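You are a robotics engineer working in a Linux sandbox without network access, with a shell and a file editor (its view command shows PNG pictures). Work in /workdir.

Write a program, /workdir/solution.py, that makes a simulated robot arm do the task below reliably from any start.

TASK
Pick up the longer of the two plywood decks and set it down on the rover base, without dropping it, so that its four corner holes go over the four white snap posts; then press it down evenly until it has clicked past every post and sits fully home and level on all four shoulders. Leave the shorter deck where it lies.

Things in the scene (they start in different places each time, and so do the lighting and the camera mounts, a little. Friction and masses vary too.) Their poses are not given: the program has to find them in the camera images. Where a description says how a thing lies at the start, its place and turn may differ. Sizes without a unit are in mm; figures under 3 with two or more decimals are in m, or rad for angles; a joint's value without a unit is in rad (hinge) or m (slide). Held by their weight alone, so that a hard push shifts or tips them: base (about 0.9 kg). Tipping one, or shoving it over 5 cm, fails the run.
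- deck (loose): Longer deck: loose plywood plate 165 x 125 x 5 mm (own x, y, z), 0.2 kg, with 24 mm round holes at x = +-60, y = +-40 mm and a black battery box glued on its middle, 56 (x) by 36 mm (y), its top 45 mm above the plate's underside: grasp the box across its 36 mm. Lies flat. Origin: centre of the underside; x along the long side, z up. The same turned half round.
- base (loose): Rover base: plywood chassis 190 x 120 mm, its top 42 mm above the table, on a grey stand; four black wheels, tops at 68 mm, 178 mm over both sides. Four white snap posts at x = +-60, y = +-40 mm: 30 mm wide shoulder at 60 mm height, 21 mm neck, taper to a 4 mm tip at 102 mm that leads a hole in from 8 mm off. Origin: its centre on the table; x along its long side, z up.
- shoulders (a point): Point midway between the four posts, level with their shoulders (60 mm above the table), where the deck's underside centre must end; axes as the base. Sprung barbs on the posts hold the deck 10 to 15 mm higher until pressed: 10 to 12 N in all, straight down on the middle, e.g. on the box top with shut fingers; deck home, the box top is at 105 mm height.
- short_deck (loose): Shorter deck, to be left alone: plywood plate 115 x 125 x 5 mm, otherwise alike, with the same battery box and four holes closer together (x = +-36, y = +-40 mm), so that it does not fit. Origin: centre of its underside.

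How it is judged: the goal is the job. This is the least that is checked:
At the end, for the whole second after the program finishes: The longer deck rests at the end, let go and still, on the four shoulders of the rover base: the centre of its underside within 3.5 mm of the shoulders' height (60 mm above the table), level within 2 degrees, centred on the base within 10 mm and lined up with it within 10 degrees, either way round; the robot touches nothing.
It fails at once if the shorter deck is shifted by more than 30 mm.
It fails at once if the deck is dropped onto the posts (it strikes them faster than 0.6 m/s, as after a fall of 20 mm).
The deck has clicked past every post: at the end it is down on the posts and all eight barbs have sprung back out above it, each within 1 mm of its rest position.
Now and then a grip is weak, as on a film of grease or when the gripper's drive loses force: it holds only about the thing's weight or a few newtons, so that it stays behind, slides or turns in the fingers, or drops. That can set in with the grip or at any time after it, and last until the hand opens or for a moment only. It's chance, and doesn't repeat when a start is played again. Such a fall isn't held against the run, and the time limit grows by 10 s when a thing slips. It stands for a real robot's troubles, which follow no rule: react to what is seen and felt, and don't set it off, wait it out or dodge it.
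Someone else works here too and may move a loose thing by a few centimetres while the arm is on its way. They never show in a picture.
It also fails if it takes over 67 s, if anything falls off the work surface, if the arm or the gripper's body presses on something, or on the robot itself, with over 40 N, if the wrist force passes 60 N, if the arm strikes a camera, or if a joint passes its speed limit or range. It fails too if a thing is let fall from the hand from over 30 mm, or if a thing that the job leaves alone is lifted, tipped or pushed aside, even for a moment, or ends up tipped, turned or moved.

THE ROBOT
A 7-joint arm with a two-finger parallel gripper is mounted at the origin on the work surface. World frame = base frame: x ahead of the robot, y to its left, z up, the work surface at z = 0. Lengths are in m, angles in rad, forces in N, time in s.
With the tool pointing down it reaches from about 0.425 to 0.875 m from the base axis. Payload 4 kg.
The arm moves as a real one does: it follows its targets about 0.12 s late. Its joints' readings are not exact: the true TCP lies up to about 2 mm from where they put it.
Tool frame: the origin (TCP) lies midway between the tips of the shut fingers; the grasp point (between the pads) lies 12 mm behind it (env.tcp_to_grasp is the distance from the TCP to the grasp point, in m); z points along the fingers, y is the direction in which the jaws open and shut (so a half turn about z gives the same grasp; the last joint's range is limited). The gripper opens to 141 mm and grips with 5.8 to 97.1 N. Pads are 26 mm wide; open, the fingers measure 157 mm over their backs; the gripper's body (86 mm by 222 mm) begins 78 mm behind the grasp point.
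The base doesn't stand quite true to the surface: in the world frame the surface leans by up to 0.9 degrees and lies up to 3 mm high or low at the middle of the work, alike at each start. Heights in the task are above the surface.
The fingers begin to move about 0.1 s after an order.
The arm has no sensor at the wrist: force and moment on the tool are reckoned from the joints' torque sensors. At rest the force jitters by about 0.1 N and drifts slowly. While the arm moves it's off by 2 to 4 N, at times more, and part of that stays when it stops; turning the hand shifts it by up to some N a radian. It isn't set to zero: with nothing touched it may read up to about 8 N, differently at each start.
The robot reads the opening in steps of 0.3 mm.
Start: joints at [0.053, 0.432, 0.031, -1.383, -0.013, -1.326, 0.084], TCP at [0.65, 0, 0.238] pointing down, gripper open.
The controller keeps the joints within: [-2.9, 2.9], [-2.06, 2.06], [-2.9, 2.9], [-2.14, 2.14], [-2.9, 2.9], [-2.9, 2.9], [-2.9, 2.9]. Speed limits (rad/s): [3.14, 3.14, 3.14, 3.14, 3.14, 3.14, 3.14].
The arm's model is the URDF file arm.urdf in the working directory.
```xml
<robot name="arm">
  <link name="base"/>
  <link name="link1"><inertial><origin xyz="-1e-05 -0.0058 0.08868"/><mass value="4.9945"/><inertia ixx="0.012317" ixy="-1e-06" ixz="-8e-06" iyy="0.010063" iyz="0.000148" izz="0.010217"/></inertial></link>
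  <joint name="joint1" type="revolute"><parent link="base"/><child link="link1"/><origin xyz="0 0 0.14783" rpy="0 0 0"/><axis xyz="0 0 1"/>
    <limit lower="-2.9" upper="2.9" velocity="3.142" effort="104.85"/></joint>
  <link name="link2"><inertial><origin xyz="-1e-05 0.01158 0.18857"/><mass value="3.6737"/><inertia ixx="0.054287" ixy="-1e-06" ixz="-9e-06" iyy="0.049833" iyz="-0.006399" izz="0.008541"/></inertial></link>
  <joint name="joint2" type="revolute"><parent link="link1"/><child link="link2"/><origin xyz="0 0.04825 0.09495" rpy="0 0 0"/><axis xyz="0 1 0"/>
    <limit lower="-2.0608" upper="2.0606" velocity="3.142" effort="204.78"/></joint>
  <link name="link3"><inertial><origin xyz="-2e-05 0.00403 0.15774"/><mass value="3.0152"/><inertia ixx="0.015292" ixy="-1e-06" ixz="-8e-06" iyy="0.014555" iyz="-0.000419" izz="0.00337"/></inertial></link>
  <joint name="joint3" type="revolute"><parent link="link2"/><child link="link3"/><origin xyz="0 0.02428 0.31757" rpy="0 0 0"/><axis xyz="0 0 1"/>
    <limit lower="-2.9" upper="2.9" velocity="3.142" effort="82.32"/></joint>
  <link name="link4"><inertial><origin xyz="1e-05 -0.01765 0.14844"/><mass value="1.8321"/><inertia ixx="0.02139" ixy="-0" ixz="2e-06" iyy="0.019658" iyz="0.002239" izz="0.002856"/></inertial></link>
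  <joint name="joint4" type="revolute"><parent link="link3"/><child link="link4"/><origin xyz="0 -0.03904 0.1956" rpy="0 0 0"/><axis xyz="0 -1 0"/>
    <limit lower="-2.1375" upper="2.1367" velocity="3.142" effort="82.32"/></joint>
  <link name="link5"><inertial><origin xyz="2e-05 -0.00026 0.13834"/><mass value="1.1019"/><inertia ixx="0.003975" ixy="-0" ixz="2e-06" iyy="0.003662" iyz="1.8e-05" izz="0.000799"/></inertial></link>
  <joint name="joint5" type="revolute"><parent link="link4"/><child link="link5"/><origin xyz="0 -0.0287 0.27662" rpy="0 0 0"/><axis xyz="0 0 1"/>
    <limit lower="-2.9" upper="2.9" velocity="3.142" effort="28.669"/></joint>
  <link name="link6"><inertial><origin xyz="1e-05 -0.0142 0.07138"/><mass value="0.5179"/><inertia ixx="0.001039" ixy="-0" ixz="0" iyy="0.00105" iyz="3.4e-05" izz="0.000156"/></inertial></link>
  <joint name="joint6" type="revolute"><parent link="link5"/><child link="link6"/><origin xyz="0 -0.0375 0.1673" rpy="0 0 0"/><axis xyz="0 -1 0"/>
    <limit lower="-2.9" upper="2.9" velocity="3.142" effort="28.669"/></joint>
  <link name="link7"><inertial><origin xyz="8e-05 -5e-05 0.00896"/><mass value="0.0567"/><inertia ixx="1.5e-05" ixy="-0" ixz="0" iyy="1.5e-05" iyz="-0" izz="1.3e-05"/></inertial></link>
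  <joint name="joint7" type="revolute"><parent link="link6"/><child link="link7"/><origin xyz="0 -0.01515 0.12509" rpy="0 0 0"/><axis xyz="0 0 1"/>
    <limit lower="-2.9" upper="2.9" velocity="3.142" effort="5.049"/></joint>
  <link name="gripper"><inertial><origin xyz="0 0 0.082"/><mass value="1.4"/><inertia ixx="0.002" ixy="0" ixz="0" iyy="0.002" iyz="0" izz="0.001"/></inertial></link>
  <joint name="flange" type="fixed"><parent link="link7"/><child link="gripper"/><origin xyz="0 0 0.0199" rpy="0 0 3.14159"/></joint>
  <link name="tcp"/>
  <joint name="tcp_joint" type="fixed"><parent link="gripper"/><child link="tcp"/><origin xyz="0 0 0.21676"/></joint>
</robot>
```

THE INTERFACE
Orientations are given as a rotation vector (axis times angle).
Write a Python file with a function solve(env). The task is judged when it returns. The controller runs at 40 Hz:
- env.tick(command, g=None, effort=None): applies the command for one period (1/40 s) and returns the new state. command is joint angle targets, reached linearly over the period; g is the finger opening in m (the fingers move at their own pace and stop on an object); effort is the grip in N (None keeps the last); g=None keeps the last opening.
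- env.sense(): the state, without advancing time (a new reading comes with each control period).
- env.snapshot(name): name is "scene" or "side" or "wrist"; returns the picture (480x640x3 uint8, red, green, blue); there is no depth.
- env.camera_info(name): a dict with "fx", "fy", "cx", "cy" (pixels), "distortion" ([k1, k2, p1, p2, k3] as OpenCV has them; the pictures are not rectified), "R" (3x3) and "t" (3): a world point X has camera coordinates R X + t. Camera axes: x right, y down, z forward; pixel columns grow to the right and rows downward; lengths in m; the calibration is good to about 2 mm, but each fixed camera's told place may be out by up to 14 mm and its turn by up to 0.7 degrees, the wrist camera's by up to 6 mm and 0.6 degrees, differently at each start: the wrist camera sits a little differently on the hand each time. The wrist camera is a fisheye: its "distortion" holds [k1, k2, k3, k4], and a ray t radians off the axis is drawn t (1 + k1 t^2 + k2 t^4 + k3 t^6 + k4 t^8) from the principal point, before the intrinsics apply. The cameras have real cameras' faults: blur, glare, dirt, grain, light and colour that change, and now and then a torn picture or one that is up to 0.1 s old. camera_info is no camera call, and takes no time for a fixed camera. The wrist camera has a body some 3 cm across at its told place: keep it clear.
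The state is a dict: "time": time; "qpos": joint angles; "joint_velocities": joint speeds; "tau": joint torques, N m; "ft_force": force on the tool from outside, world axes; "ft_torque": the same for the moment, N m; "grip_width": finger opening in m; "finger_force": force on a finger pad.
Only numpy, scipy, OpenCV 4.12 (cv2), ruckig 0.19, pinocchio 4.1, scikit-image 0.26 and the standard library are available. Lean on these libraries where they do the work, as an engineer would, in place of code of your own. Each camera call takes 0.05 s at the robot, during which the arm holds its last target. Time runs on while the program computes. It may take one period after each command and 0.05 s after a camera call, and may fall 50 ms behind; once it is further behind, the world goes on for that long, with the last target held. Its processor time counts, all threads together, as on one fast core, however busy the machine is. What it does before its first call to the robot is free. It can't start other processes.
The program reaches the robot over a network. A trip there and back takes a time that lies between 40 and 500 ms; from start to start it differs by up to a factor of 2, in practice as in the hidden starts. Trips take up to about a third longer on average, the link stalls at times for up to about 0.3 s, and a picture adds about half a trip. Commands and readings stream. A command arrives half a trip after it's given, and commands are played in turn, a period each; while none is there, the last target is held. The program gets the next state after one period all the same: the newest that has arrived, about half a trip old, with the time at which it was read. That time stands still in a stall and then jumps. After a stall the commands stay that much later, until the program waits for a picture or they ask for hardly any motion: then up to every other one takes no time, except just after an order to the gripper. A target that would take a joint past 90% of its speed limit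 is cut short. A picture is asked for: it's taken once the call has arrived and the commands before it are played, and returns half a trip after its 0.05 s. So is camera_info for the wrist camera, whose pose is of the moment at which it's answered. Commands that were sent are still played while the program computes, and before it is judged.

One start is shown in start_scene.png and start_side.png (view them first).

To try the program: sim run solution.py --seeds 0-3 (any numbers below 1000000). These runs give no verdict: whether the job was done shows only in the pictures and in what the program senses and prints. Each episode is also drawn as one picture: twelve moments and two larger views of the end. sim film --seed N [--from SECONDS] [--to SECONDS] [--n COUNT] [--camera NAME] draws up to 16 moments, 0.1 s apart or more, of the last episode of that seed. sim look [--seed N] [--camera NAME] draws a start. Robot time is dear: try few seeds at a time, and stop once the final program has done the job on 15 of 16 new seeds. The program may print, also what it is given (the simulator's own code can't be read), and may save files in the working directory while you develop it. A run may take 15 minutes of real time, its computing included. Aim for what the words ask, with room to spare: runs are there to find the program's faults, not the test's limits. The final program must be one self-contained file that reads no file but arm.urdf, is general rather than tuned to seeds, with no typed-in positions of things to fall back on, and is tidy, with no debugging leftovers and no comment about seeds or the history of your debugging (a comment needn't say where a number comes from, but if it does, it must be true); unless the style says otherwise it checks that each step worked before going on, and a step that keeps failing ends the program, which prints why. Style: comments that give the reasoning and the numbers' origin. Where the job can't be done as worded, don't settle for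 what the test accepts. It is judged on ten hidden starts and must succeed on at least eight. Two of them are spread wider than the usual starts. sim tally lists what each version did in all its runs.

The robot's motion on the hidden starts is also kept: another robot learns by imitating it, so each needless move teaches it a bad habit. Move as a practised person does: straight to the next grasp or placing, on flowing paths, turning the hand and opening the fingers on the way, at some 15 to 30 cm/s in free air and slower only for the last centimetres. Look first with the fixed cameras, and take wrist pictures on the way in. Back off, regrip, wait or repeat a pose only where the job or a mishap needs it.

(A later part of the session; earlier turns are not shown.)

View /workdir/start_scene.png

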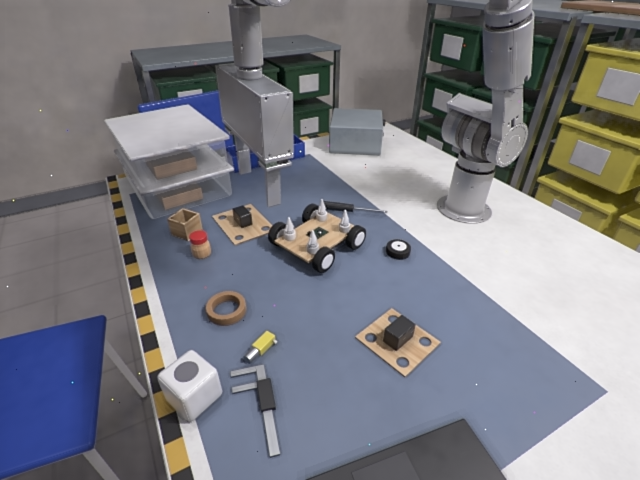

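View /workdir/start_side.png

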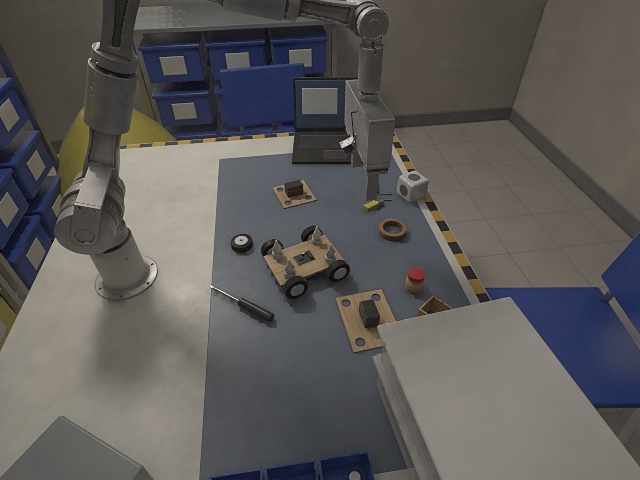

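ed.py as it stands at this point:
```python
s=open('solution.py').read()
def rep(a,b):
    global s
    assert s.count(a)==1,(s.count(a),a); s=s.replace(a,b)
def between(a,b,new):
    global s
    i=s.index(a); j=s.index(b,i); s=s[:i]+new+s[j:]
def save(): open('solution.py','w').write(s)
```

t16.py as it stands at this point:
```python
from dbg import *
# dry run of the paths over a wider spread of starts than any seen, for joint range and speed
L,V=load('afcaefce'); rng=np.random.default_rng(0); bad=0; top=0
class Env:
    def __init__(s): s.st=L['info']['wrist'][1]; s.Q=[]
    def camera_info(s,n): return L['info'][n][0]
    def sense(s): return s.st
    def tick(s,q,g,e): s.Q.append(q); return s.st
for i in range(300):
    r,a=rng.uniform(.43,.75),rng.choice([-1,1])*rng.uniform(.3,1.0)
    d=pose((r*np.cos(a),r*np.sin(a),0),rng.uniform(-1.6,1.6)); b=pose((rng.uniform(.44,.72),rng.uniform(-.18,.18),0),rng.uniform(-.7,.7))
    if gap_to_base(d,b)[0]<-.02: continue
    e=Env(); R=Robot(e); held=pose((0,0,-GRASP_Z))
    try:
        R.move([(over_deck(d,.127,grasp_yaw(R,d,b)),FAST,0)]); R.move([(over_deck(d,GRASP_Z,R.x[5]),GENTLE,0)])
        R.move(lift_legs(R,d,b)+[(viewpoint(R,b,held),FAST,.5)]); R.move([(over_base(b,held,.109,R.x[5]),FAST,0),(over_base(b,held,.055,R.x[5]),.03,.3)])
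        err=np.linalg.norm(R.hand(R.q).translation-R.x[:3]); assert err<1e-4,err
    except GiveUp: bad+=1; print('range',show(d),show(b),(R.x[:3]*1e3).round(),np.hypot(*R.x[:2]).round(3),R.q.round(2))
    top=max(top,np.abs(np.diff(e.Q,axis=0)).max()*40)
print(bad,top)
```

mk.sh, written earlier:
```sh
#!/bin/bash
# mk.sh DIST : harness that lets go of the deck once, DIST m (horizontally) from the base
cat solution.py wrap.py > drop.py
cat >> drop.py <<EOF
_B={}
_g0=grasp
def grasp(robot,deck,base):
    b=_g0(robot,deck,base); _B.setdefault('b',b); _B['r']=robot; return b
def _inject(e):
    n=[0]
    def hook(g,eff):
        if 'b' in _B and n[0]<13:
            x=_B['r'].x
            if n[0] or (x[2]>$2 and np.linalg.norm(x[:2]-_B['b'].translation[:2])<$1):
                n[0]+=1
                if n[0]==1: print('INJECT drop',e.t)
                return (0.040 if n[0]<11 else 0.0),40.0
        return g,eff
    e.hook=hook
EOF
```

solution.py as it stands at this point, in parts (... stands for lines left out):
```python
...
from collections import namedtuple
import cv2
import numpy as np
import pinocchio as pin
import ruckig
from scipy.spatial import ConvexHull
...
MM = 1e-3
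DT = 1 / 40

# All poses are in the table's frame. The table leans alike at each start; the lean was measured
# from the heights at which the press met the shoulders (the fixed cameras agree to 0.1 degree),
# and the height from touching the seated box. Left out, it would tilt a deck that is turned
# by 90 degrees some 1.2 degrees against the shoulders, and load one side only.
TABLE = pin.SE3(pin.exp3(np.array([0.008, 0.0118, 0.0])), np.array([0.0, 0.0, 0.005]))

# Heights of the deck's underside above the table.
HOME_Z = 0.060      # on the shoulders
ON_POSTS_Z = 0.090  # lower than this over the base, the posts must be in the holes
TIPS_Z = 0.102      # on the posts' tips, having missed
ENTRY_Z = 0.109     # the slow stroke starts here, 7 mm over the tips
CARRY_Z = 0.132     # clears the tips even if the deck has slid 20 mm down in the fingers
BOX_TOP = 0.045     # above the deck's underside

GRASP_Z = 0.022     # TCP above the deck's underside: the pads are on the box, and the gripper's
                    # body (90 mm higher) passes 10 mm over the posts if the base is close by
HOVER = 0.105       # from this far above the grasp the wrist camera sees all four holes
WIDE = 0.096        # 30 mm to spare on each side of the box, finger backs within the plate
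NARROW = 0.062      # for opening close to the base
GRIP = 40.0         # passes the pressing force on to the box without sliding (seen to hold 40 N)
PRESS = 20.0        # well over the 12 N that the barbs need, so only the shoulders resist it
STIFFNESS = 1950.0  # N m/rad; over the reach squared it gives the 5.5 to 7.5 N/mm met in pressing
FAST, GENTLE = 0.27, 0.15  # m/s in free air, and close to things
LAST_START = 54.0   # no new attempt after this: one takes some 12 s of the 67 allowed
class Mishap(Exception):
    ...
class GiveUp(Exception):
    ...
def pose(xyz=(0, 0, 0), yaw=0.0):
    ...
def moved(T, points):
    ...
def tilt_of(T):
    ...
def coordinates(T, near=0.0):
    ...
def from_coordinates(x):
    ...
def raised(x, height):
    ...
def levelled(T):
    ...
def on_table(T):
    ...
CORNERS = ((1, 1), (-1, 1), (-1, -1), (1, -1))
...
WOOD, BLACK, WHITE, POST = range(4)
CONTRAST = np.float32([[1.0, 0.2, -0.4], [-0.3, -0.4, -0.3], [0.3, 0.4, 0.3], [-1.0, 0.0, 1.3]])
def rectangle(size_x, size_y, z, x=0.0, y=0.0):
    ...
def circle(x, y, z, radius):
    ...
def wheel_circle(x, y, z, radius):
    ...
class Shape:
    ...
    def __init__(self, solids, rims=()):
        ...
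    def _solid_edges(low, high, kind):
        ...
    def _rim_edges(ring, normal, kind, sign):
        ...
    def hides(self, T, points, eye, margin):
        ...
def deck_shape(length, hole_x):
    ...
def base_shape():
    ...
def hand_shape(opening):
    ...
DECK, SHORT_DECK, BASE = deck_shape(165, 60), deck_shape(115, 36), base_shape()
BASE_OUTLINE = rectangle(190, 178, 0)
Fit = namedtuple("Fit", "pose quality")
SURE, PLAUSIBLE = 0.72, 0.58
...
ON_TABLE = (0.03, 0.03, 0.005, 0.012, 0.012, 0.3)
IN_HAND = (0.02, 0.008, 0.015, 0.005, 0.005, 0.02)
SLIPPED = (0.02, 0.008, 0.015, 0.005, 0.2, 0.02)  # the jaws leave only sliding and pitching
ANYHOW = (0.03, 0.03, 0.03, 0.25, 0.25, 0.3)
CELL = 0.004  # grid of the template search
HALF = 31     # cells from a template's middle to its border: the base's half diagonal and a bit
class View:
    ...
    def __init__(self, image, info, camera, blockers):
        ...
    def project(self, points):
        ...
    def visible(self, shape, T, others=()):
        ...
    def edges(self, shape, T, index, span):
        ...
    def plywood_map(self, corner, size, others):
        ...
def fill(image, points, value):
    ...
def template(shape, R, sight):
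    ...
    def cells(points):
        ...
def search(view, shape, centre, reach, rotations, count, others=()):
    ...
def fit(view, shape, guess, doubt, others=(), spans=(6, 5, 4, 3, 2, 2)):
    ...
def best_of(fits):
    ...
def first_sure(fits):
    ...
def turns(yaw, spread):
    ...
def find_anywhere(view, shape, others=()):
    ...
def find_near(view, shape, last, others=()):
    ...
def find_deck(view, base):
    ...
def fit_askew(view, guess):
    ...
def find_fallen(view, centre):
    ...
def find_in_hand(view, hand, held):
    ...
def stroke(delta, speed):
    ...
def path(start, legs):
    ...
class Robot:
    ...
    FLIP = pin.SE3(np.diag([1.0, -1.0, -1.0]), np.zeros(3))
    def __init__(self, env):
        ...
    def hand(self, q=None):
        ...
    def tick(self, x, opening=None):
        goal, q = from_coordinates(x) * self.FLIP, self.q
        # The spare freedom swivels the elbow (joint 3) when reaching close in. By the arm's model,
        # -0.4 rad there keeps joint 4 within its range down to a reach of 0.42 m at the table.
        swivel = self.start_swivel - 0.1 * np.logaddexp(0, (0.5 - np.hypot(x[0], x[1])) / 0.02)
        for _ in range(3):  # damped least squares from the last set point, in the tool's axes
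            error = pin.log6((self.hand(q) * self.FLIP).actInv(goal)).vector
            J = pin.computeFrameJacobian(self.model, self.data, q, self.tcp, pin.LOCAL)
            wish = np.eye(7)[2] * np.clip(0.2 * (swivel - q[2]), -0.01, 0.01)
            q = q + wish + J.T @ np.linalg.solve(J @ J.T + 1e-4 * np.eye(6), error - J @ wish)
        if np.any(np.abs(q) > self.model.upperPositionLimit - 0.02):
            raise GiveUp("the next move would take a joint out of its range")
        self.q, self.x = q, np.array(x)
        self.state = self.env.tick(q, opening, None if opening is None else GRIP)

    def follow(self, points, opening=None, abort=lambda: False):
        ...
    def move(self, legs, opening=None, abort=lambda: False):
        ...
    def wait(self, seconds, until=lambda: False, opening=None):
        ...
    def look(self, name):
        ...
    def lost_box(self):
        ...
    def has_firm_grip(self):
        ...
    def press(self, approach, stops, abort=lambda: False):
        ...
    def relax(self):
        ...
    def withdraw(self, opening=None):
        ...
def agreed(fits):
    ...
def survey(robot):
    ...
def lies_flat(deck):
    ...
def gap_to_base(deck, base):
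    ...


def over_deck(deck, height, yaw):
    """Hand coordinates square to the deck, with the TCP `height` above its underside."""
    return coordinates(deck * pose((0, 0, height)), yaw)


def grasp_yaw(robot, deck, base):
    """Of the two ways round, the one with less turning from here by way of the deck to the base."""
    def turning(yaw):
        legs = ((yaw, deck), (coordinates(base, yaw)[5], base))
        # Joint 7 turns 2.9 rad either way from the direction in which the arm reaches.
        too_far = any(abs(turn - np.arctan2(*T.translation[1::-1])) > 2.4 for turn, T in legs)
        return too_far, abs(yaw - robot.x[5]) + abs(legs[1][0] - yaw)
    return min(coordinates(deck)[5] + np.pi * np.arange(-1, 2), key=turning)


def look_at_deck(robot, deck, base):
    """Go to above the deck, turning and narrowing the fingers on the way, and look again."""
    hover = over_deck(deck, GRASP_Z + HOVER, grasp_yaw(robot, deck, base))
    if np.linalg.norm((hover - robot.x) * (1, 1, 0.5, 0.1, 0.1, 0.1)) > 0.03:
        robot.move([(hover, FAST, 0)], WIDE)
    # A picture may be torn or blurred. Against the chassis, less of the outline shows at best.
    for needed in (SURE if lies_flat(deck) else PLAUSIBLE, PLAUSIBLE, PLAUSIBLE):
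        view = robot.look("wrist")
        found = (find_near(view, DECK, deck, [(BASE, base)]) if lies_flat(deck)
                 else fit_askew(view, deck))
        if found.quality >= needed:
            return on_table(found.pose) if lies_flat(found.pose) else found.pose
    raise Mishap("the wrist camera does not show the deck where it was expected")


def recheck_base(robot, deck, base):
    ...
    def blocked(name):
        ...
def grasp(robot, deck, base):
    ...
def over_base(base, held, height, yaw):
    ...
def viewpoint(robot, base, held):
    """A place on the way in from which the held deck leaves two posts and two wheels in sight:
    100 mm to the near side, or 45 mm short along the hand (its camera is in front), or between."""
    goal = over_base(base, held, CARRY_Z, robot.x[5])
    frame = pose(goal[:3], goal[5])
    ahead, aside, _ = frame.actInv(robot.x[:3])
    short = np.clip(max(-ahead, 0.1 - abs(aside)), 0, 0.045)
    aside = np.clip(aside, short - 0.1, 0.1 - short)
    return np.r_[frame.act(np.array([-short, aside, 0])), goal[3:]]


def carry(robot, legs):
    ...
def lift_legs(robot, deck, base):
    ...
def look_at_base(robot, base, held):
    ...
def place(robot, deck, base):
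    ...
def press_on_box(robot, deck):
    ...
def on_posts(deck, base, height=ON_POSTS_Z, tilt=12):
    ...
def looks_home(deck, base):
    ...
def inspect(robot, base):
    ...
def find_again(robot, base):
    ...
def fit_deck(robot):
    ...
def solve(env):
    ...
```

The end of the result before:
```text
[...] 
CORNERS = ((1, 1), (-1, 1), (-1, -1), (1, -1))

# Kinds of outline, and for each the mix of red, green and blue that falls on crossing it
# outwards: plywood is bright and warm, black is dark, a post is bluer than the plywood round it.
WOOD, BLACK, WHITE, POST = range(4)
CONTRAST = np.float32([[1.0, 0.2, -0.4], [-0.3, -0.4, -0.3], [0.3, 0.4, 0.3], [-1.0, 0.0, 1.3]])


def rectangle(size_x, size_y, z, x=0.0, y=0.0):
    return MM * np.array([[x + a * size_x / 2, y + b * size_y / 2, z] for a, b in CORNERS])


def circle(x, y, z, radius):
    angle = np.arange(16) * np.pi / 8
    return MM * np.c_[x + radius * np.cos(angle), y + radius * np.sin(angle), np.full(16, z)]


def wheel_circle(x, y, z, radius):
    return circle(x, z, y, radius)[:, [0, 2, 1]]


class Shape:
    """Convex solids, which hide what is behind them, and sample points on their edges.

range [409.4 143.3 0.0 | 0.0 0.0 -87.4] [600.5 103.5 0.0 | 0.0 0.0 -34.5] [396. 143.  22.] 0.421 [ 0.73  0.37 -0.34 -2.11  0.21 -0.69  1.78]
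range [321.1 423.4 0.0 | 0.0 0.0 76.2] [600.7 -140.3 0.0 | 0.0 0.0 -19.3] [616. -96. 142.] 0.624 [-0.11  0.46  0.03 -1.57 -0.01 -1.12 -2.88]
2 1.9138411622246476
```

```bash
cd /workdir; python - <<'E'
from ed import *
between("def grasp_yaw(","def look_at_deck",'''def ways_round(T):
    """The hand's yaws in line with a thing. Joint 7 turns 2.9 rad either way from the direction
    in which the arm reaches; 0.5 rad of that is kept in hand."""
    reach = np.arctan2(T.translation[1], T.translation[0])
    yaws = coordinates(T, reach)[5] + np.pi * np.arange(-1, 2)
    return yaws[np.abs(yaws - reach) < 2.4]


def grasp_yaw(robot, deck, base):
    """The way round with the least turning from here, by way of the deck, to the base."""
    return min(ways_round(deck),
               key=lambda yaw: abs(yaw - robot.x[5]) + np.abs(ways_round(base) - yaw).min())


''')
rep("    goal = over_base(base, held, CARRY_Z, robot.x[5])\n","    goal = over_base(base, held, CARRY_Z, min(ways_round(base), key=lambda a: abs(a - robot.x[5])))\n")
rep("-0.4 rad there keeps joint 4 within its range down to a reach of 0.42 m at the table.","this keeps joint 4 within its range down to a reach of 0.425 m at the table.")
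rep("# Heights of the deck's underside above the table.\n","# Heights of the deck's underside above the table.\n")
rep("BOX_TOP = 0.045     # above the deck's underside\n\n","\nBOX_TOP = 0.045     # above the deck's underside\n")
save()
E
sed -i 's/range(300)/range(700)/' t16.py; python t16.py; awk 'length>100{print FILENAME": "FNR}' solution.py; sim run solution.py --seeds 100-105 | grep -v drawn
```

```text
range [409.4 143.3 0.0 | 0.0 0.0 -87.4] [600.5 103.5 0.0 | 0.0 0.0 -34.5] [396. 143.  22.] 0.421 [ 0.73  0.37 -0.34 -2.11  0.21 -0.69  1.78]
1 1.9729301695309087
seed 100: ran (13.52 s, 0.28 s of it while the program computed)
  peaks (forces smoothed over 0.04 s; joint_speed as a share of its limit): {'wrist_N': 31.38, 'joint_speed': 0.59}
  printed:
    the deck is home on all four shoulders
seed 101: ran (12.93 s, 0.28 s of it while the program computed)
  peaks (forces smoothed over 0.04 s; joint_speed as a share of its limit): {'wrist_N': 28.83, 'joint_speed': 0.51}
  printed:
    the deck is home on all four shoulders
seed 102: ran (13.22 s, 0.23 s of it while the program computed)
  peaks (forces smoothed over 0.04 s; joint_speed as a share of its limit): {'wrist_N': 21.99, 'joint_speed': 0.36}; upsets: ['deck was moved 26 mm at 1.7 s']
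  printed:
    the deck is home on all four shoulders
seed 103: ran (12.96 s, 0.34 s of it while the program computed)
  peaks (forces smoothed over 0.04 s; joint_speed as a share of its limit): {'wrist_N': 30.16, 'joint_speed': 0.2}; upsets: ['deck was moved 18 mm at 1.6 s']
  printed:
    the deck is home on all four shoulders
seed 104: ran (12.73 s, 0.28 s of it while the program computed)
  peaks (forces smoothed over 0.04 s; joint_speed as a share of its limit): {'wrist_N': 31.04, 'joint_speed': 0.33}
  printed:
    the deck is home on all four shoulders
seed 105: ran (13.94 s, 0.2 s of it while the program computed)
  peaks (forces smoothed over 0.04 s; joint_speed as a share of its limit): {'wrist_N': 26.27, 'joint_speed': 0.44}; upsets: ['deck was moved 29 mm at 2.3 s']
  printed:
    the deck is home on all four shoulders
6 run
```

```bash
cd /workdir; cat > ends.py <<'E'
import cv2,glob,sys,os,numpy as np
ims=[]
for s in range(int(sys.argv[1]),int(sys.argv[2])+1):
    im=cv2.imread(max(glob.glob(f'pics/film_*_{s}.png'),key=os.path.getmtime))
    a=cv2.resize(im[845:945,240:350],(330,300),interpolation=cv2.INTER_CUBIC); b=cv2.resize(im[830:1070,790:1054],(330,300),interpolation=cv2.INTER_CUBIC)
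    t=np.hstack([a,b]); cv2.putText(t,str(s),(5,22),0,.7,(0,255,255),2); ims.append(t)
ims+=[ims[0]*0]*(-len(ims)%3)
cv2.imwrite('v.png',np.vstack([np.hstack(ims[i:i+3]) for i in range(0,len(ims),3)]))
E
python ends.py 100 105
```

View /workdir/v.png

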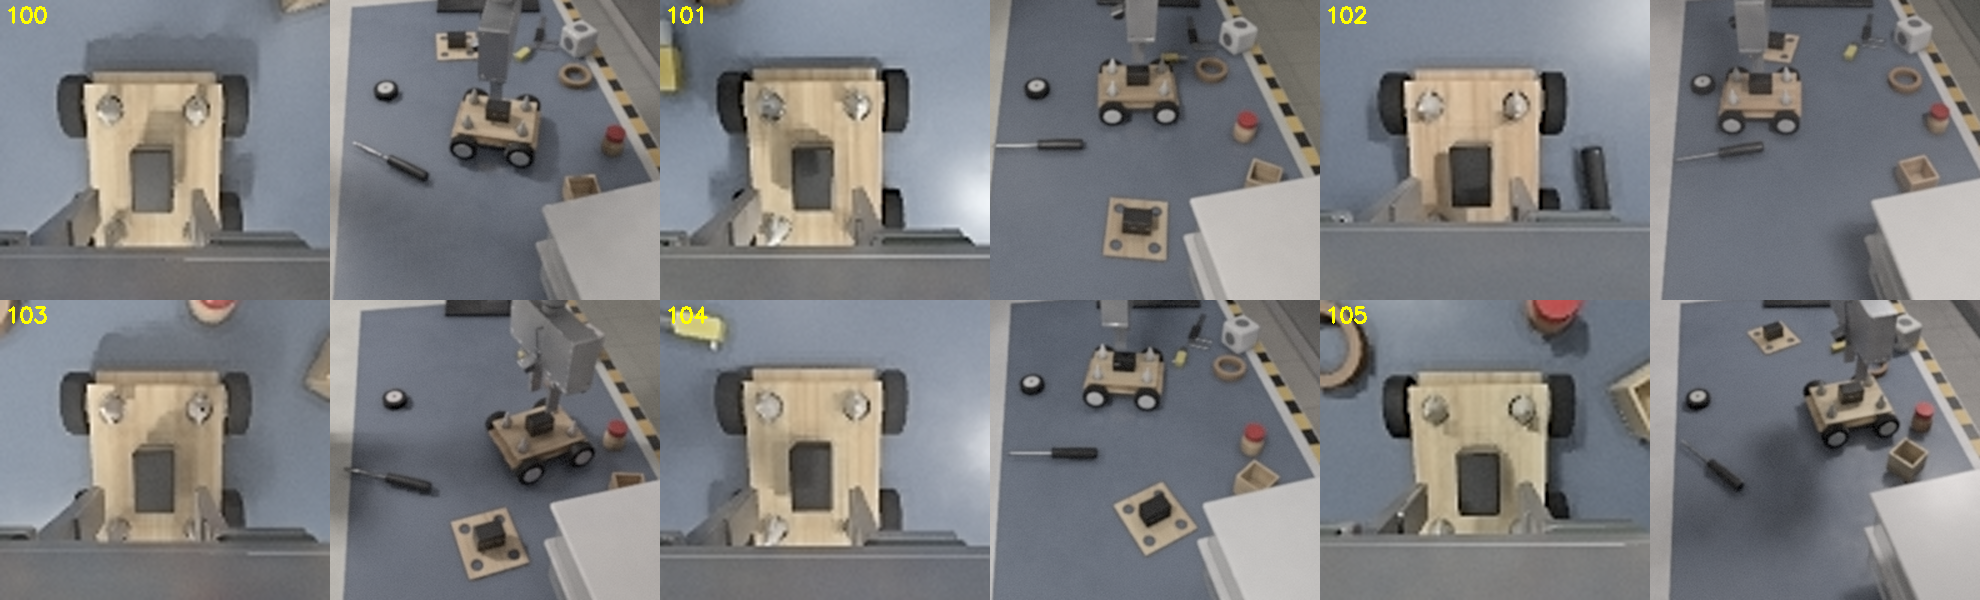

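```bash
cd /workdir; sim run solution.py --seeds 106-110 | grep -v drawn; sim run solution.py --seeds 111-115 | grep -v drawn; python ends.py 106 115; sim tally | tail -4
```

View /workdir/v.png

```text
seed 106: ran (13.8 s, 0.26 s of it while the program computed)
  peaks (forces smoothed over 0.04 s; joint_speed as a share of its limit): {'wrist_N': 34.52, 'joint_speed': 0.38}
  printed:
    the deck is home on all four shoulders
seed 107: ran (13.25 s, 0.27 s of it while the program computed)
  peaks (forces smoothed over 0.04 s; joint_speed as a share of its limit): {'wrist_N': 33.58, 'joint_speed': 0.15}
  printed:
    the deck is home on all four shoulders
seed 108: ran (13.06 s, 0.28 s of it while the program computed)
  peaks (forces smoothed over 0.04 s; joint_speed as a share of its limit): {'wrist_N': 20.83, 'joint_speed': 0.17}; upsets: ['deck was moved 27 mm at 1.5 s']
  printed:
    the deck is home on all four shoulders
seed 109: ran (13.52 s, 0.23 s of it while the program computed)
  peaks (forces smoothed over 0.04 s; joint_speed as a share of its limit): {'wrist_N': 31.49, 'joint_speed': 0.14}
  printed:
    the deck is home on all four shoulders
seed 110: ran (13.83 s, 0.23 s of it while the program computed)
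  peaks (forces smoothed over 0.04 s; joint_speed as a share of its limit): {'wrist_N': 29.5, 'joint_speed': 0.38}
  printed:
    the deck is home on all four shoulders
5 run
seed 111: ran (14.21 s, 0.4 s of it while the program computed)
  peaks (forces smoothed over 0.04 s; joint_speed as a share of its limit): {'wrist_N': 34.07, 'joint_speed': 0.19}
  printed:
    the deck is home on all four shoulders
seed 112: ran (13.44 s, 0.28 s of it while the program computed)
  peaks (forces smoothed over 0.04 s; joint_speed as a share of its limit): {'wrist_N': 29.11, 'joint_speed': 0.51}
  printed:
    the deck is home on all four shoulders
seed 113: ran (12.72 s, 0.36 s of it while the program computed)
  peaks (forces smoothed over 0.04 s; joint_speed as a share of its limit): {'wrist_N': 29.06, 'joint_speed': 0.37}
  printed:
    the deck is home on all four shoulders
seed 114: ran (14.57 s, 0.42 s of it while the program computed)
  peaks (forces smoothed over 0.04 s; joint_speed as a share of its limit): {'wrist_N': 27.47, 'joint_speed': 0.22}
  printed:
    the deck is home on all four shoulders
seed 115: ran (13.33 s, 0.22 s of it while the program computed)
  peaks (forces smoothed over 0.04 s; joint_speed as a share of its limit): {'wrist_N': 23.74, 'joint_speed': 0.18}
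  printed:
    the deck is home on all four shoulders
5 run
version 13, off.py: 1 runs, on seeds 14; peak wrist force 26 N, highest fall 0 mm, largest shift of a thing to be left alone 0 mm
version 14, off.py: 1 runs, on seeds 14; peak wrist force 28 N, highest fall 0 mm, largest shift of a thing to be left alone 0 mm
version 15, dev.py: 5 runs, on seeds 4,6,11,21-22; peak wrist force 31 N, highest fall 0 mm, largest shift of a thing to be left alone 0 mm
version 16, solution.py as it stands: 16 runs, on seeds 100-115; peak wrist force 34 N, highest fall 0 mm, largest shift of a thing to be left alone 0 mm
```

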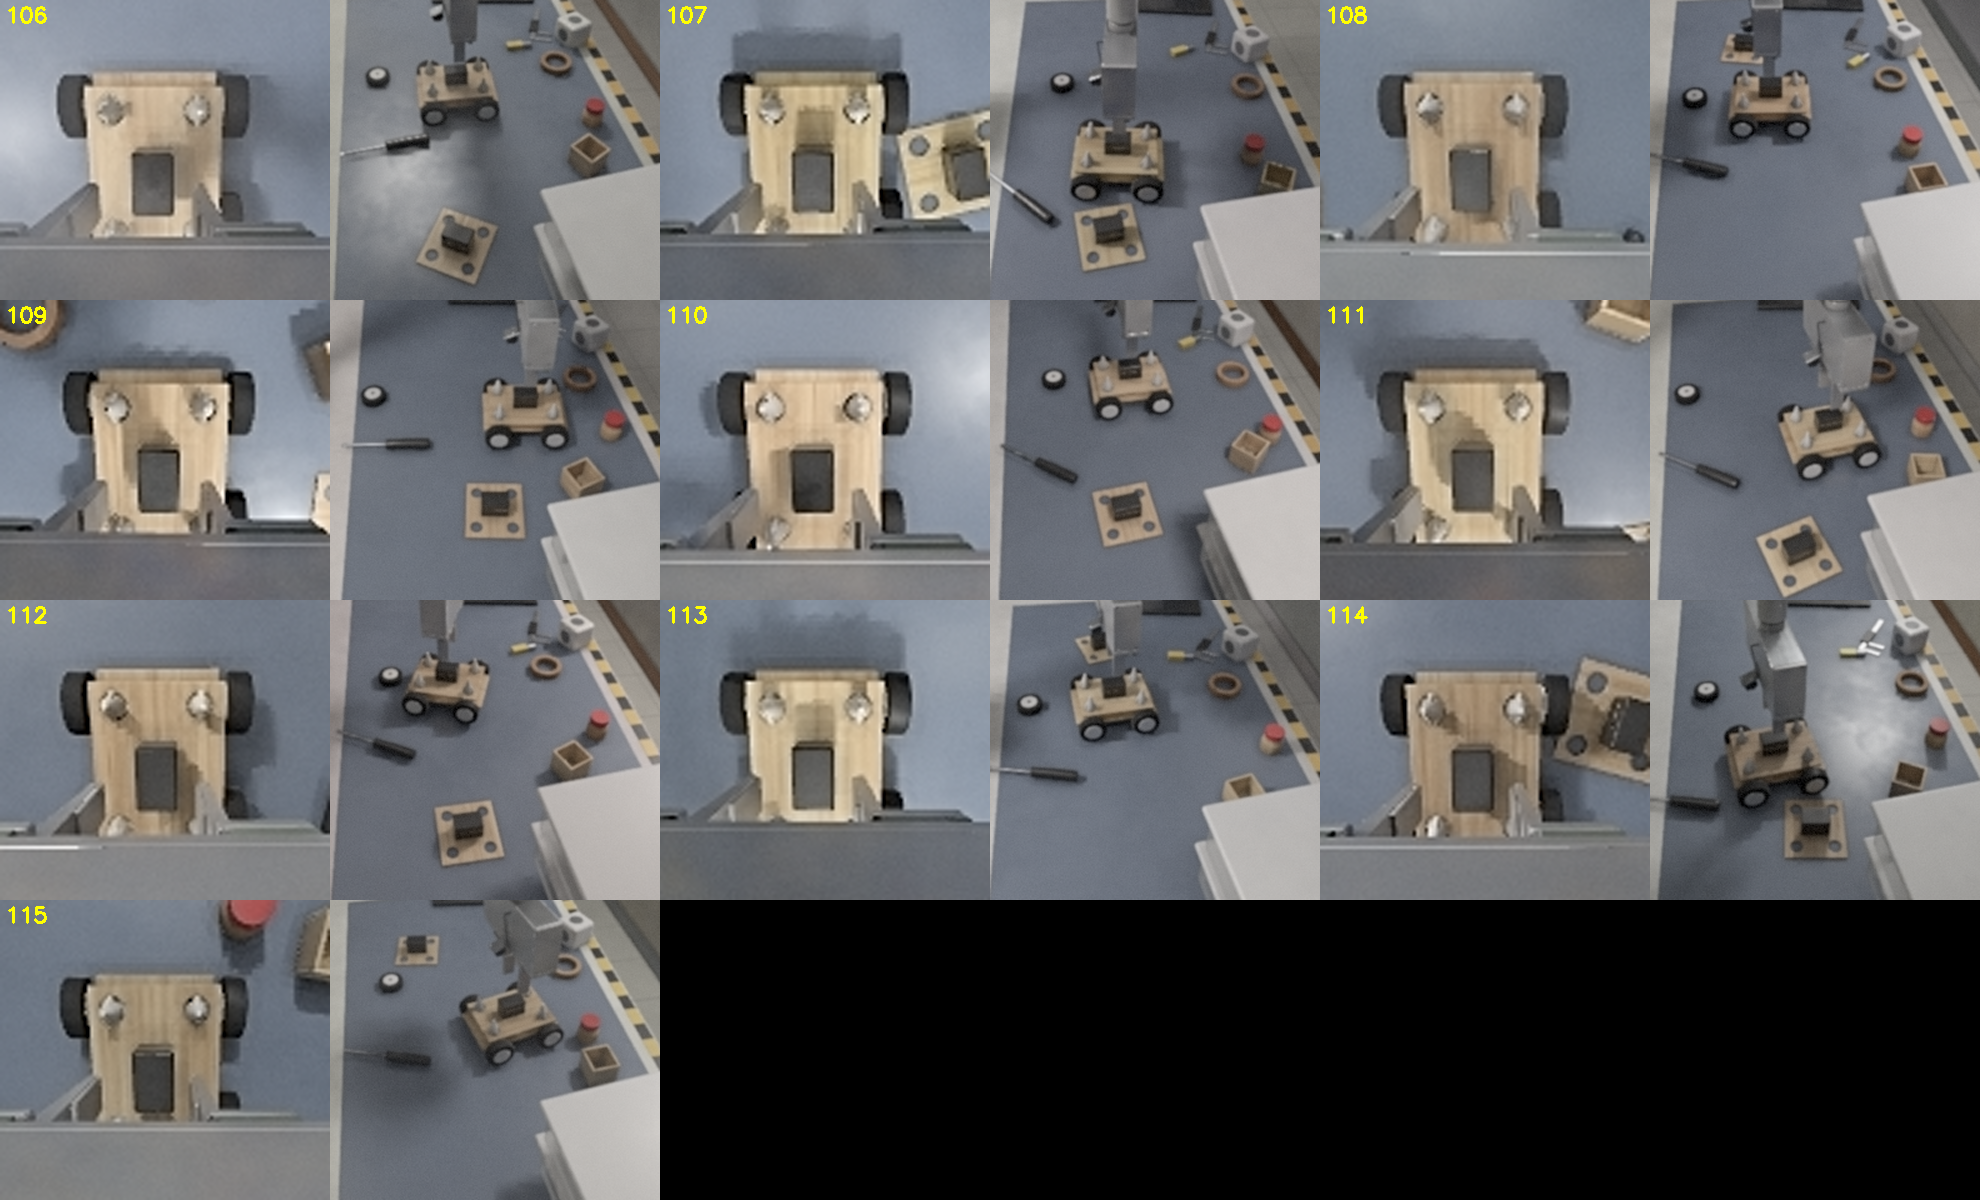

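```bash
cd /workdir; cat > replay.py <<'E'
import pickle,solution
class Env:
    def __init__(s,L): s.L=L; s.k=0; s.p=0; s.st=L['info']['wrist'][1]
    def camera_info(s,n): return s.L['info'][n][0]
    def sense(s): return s.st
    def tick(s,q,g=None,e=None):
        end=s.L['pics'][s.p][3] if s.p<len(s.L['pics']) else len(s.L['ticks'])
        if s.k<end: s.st=s.L['ticks'][s.k][3]; s.k+=1
        return s.st
    def snapshot(s,n):
        P=s.L['pics']; i=next((i for i in range(s.p,len(P)) if P[i][0]==n),None)
        if i is None: i=max(i for i in range(len(P)) if P[i][0]==n)
        s.p=max(s.p,i+1); s.k=max(s.k,P[i][3]); s.st=P[i][2]; return P[i][1]
for tag,what in (('9b4a9e4a','flat drop'),('a5c836e5','tilted on base'),('f005bdf4','on barbs'),('b57ce00a','stayed behind'),('27b4357e','missed holes')):
    print('--',what); solution.solve(Env(pickle.load(open(f'data/run_{tag}.pkl','rb'))))
E
OMP_NUM_THREADS=1 python replay.py; sim tally; mkdir -p dev_files; mv t*.py k.py vis.py exp.py dbg.py dev.py drop.py off.py wrap.py ed.py ends.py probe.py replay.py mk.sh v.png data looks dev_files/; rm -rf __pycache__; ls; grep -n -i -E "seed|debug|TODO" solution.py
```

```text
-- flat drop
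the deck slipped out of the fingers; looking again
the deck is home on all four shoulders
-- tilted on base
the deck slipped out of the fingers; looking again
the deck is home on all four shoulders
-- on barbs
the deck slipped out of the fingers; looking again
the deck is home on all four shoulders
-- stayed behind
the deck slipped out of the fingers; looking again
the deck is home on all four shoulders
-- missed holes
the deck stopped 101 mm up, on the posts' tips; aiming again
the deck is home on all four shoulders
versions 1-4: 11 runs
version 5, drop.py: 2 runs, on seeds 5,13; peak wrist force 47 N, highest fall 20 mm, largest shift of a thing to be left alone 0 mm
version 6, drop.py: 2 runs, on seeds 14-15; peak wrist force 26 N, highest fall 18 mm, largest shift of a thing to be left alone 0 mm
version 7, drop.py: 2 runs, on seeds 16-17; peak wrist force 34 N, highest fall 7 mm, largest shift of a thing to be left alone 0 mm
version 8, drop.py: 1 runs, on seeds 17; peak wrist force 30 N, highest fall 9 mm, largest shift of a thing to be left alone 0 mm
version 9, drop.py: 1 runs, on seeds 18; peak wrist force 27 N, highest fall 8 mm, largest shift of a thing to be left alone 0 mm
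version 10, drop.py: 1 runs, on seeds 19; peak wrist force 25 N, highest fall 12 mm, largest shift of a thing to be left alone 0 mm
version 11, drop.py: 1 runs, on seeds 2; peak wrist force 22 N, highest fall 0 mm, largest shift of a thing to be left alone 0 mm
version 12, drop.py: 1 runs, on seeds 20; peak wrist force 36 N, highest fall 0 mm, largest shift of a thing to be left alone 0 mm
version 13, off.py: 1 runs, on seeds 14; peak wrist force 26 N, highest fall 0 mm, largest shift of a thing to be left alone 0 mm
version 14, off.py: 1 runs, on seeds 14; peak wrist force 28 N, highest fall 0 mm, largest shift of a thing to be left alone 0 mm
version 15, dev.py: 5 runs, on seeds 4,6,11,21-22; peak wrist force 31 N, highest fall 0 mm, largest shift of a thing to be left alone 0 mm
version 16, solution.py as it stands: 16 runs, on seeds 100-115; peak wrist force 34 N, highest fall 0 mm, largest shift of a thing to be left alone 0 mm
arm.urdf
dev_files
pics
solution.py
start_scene.png
start_side.png
```

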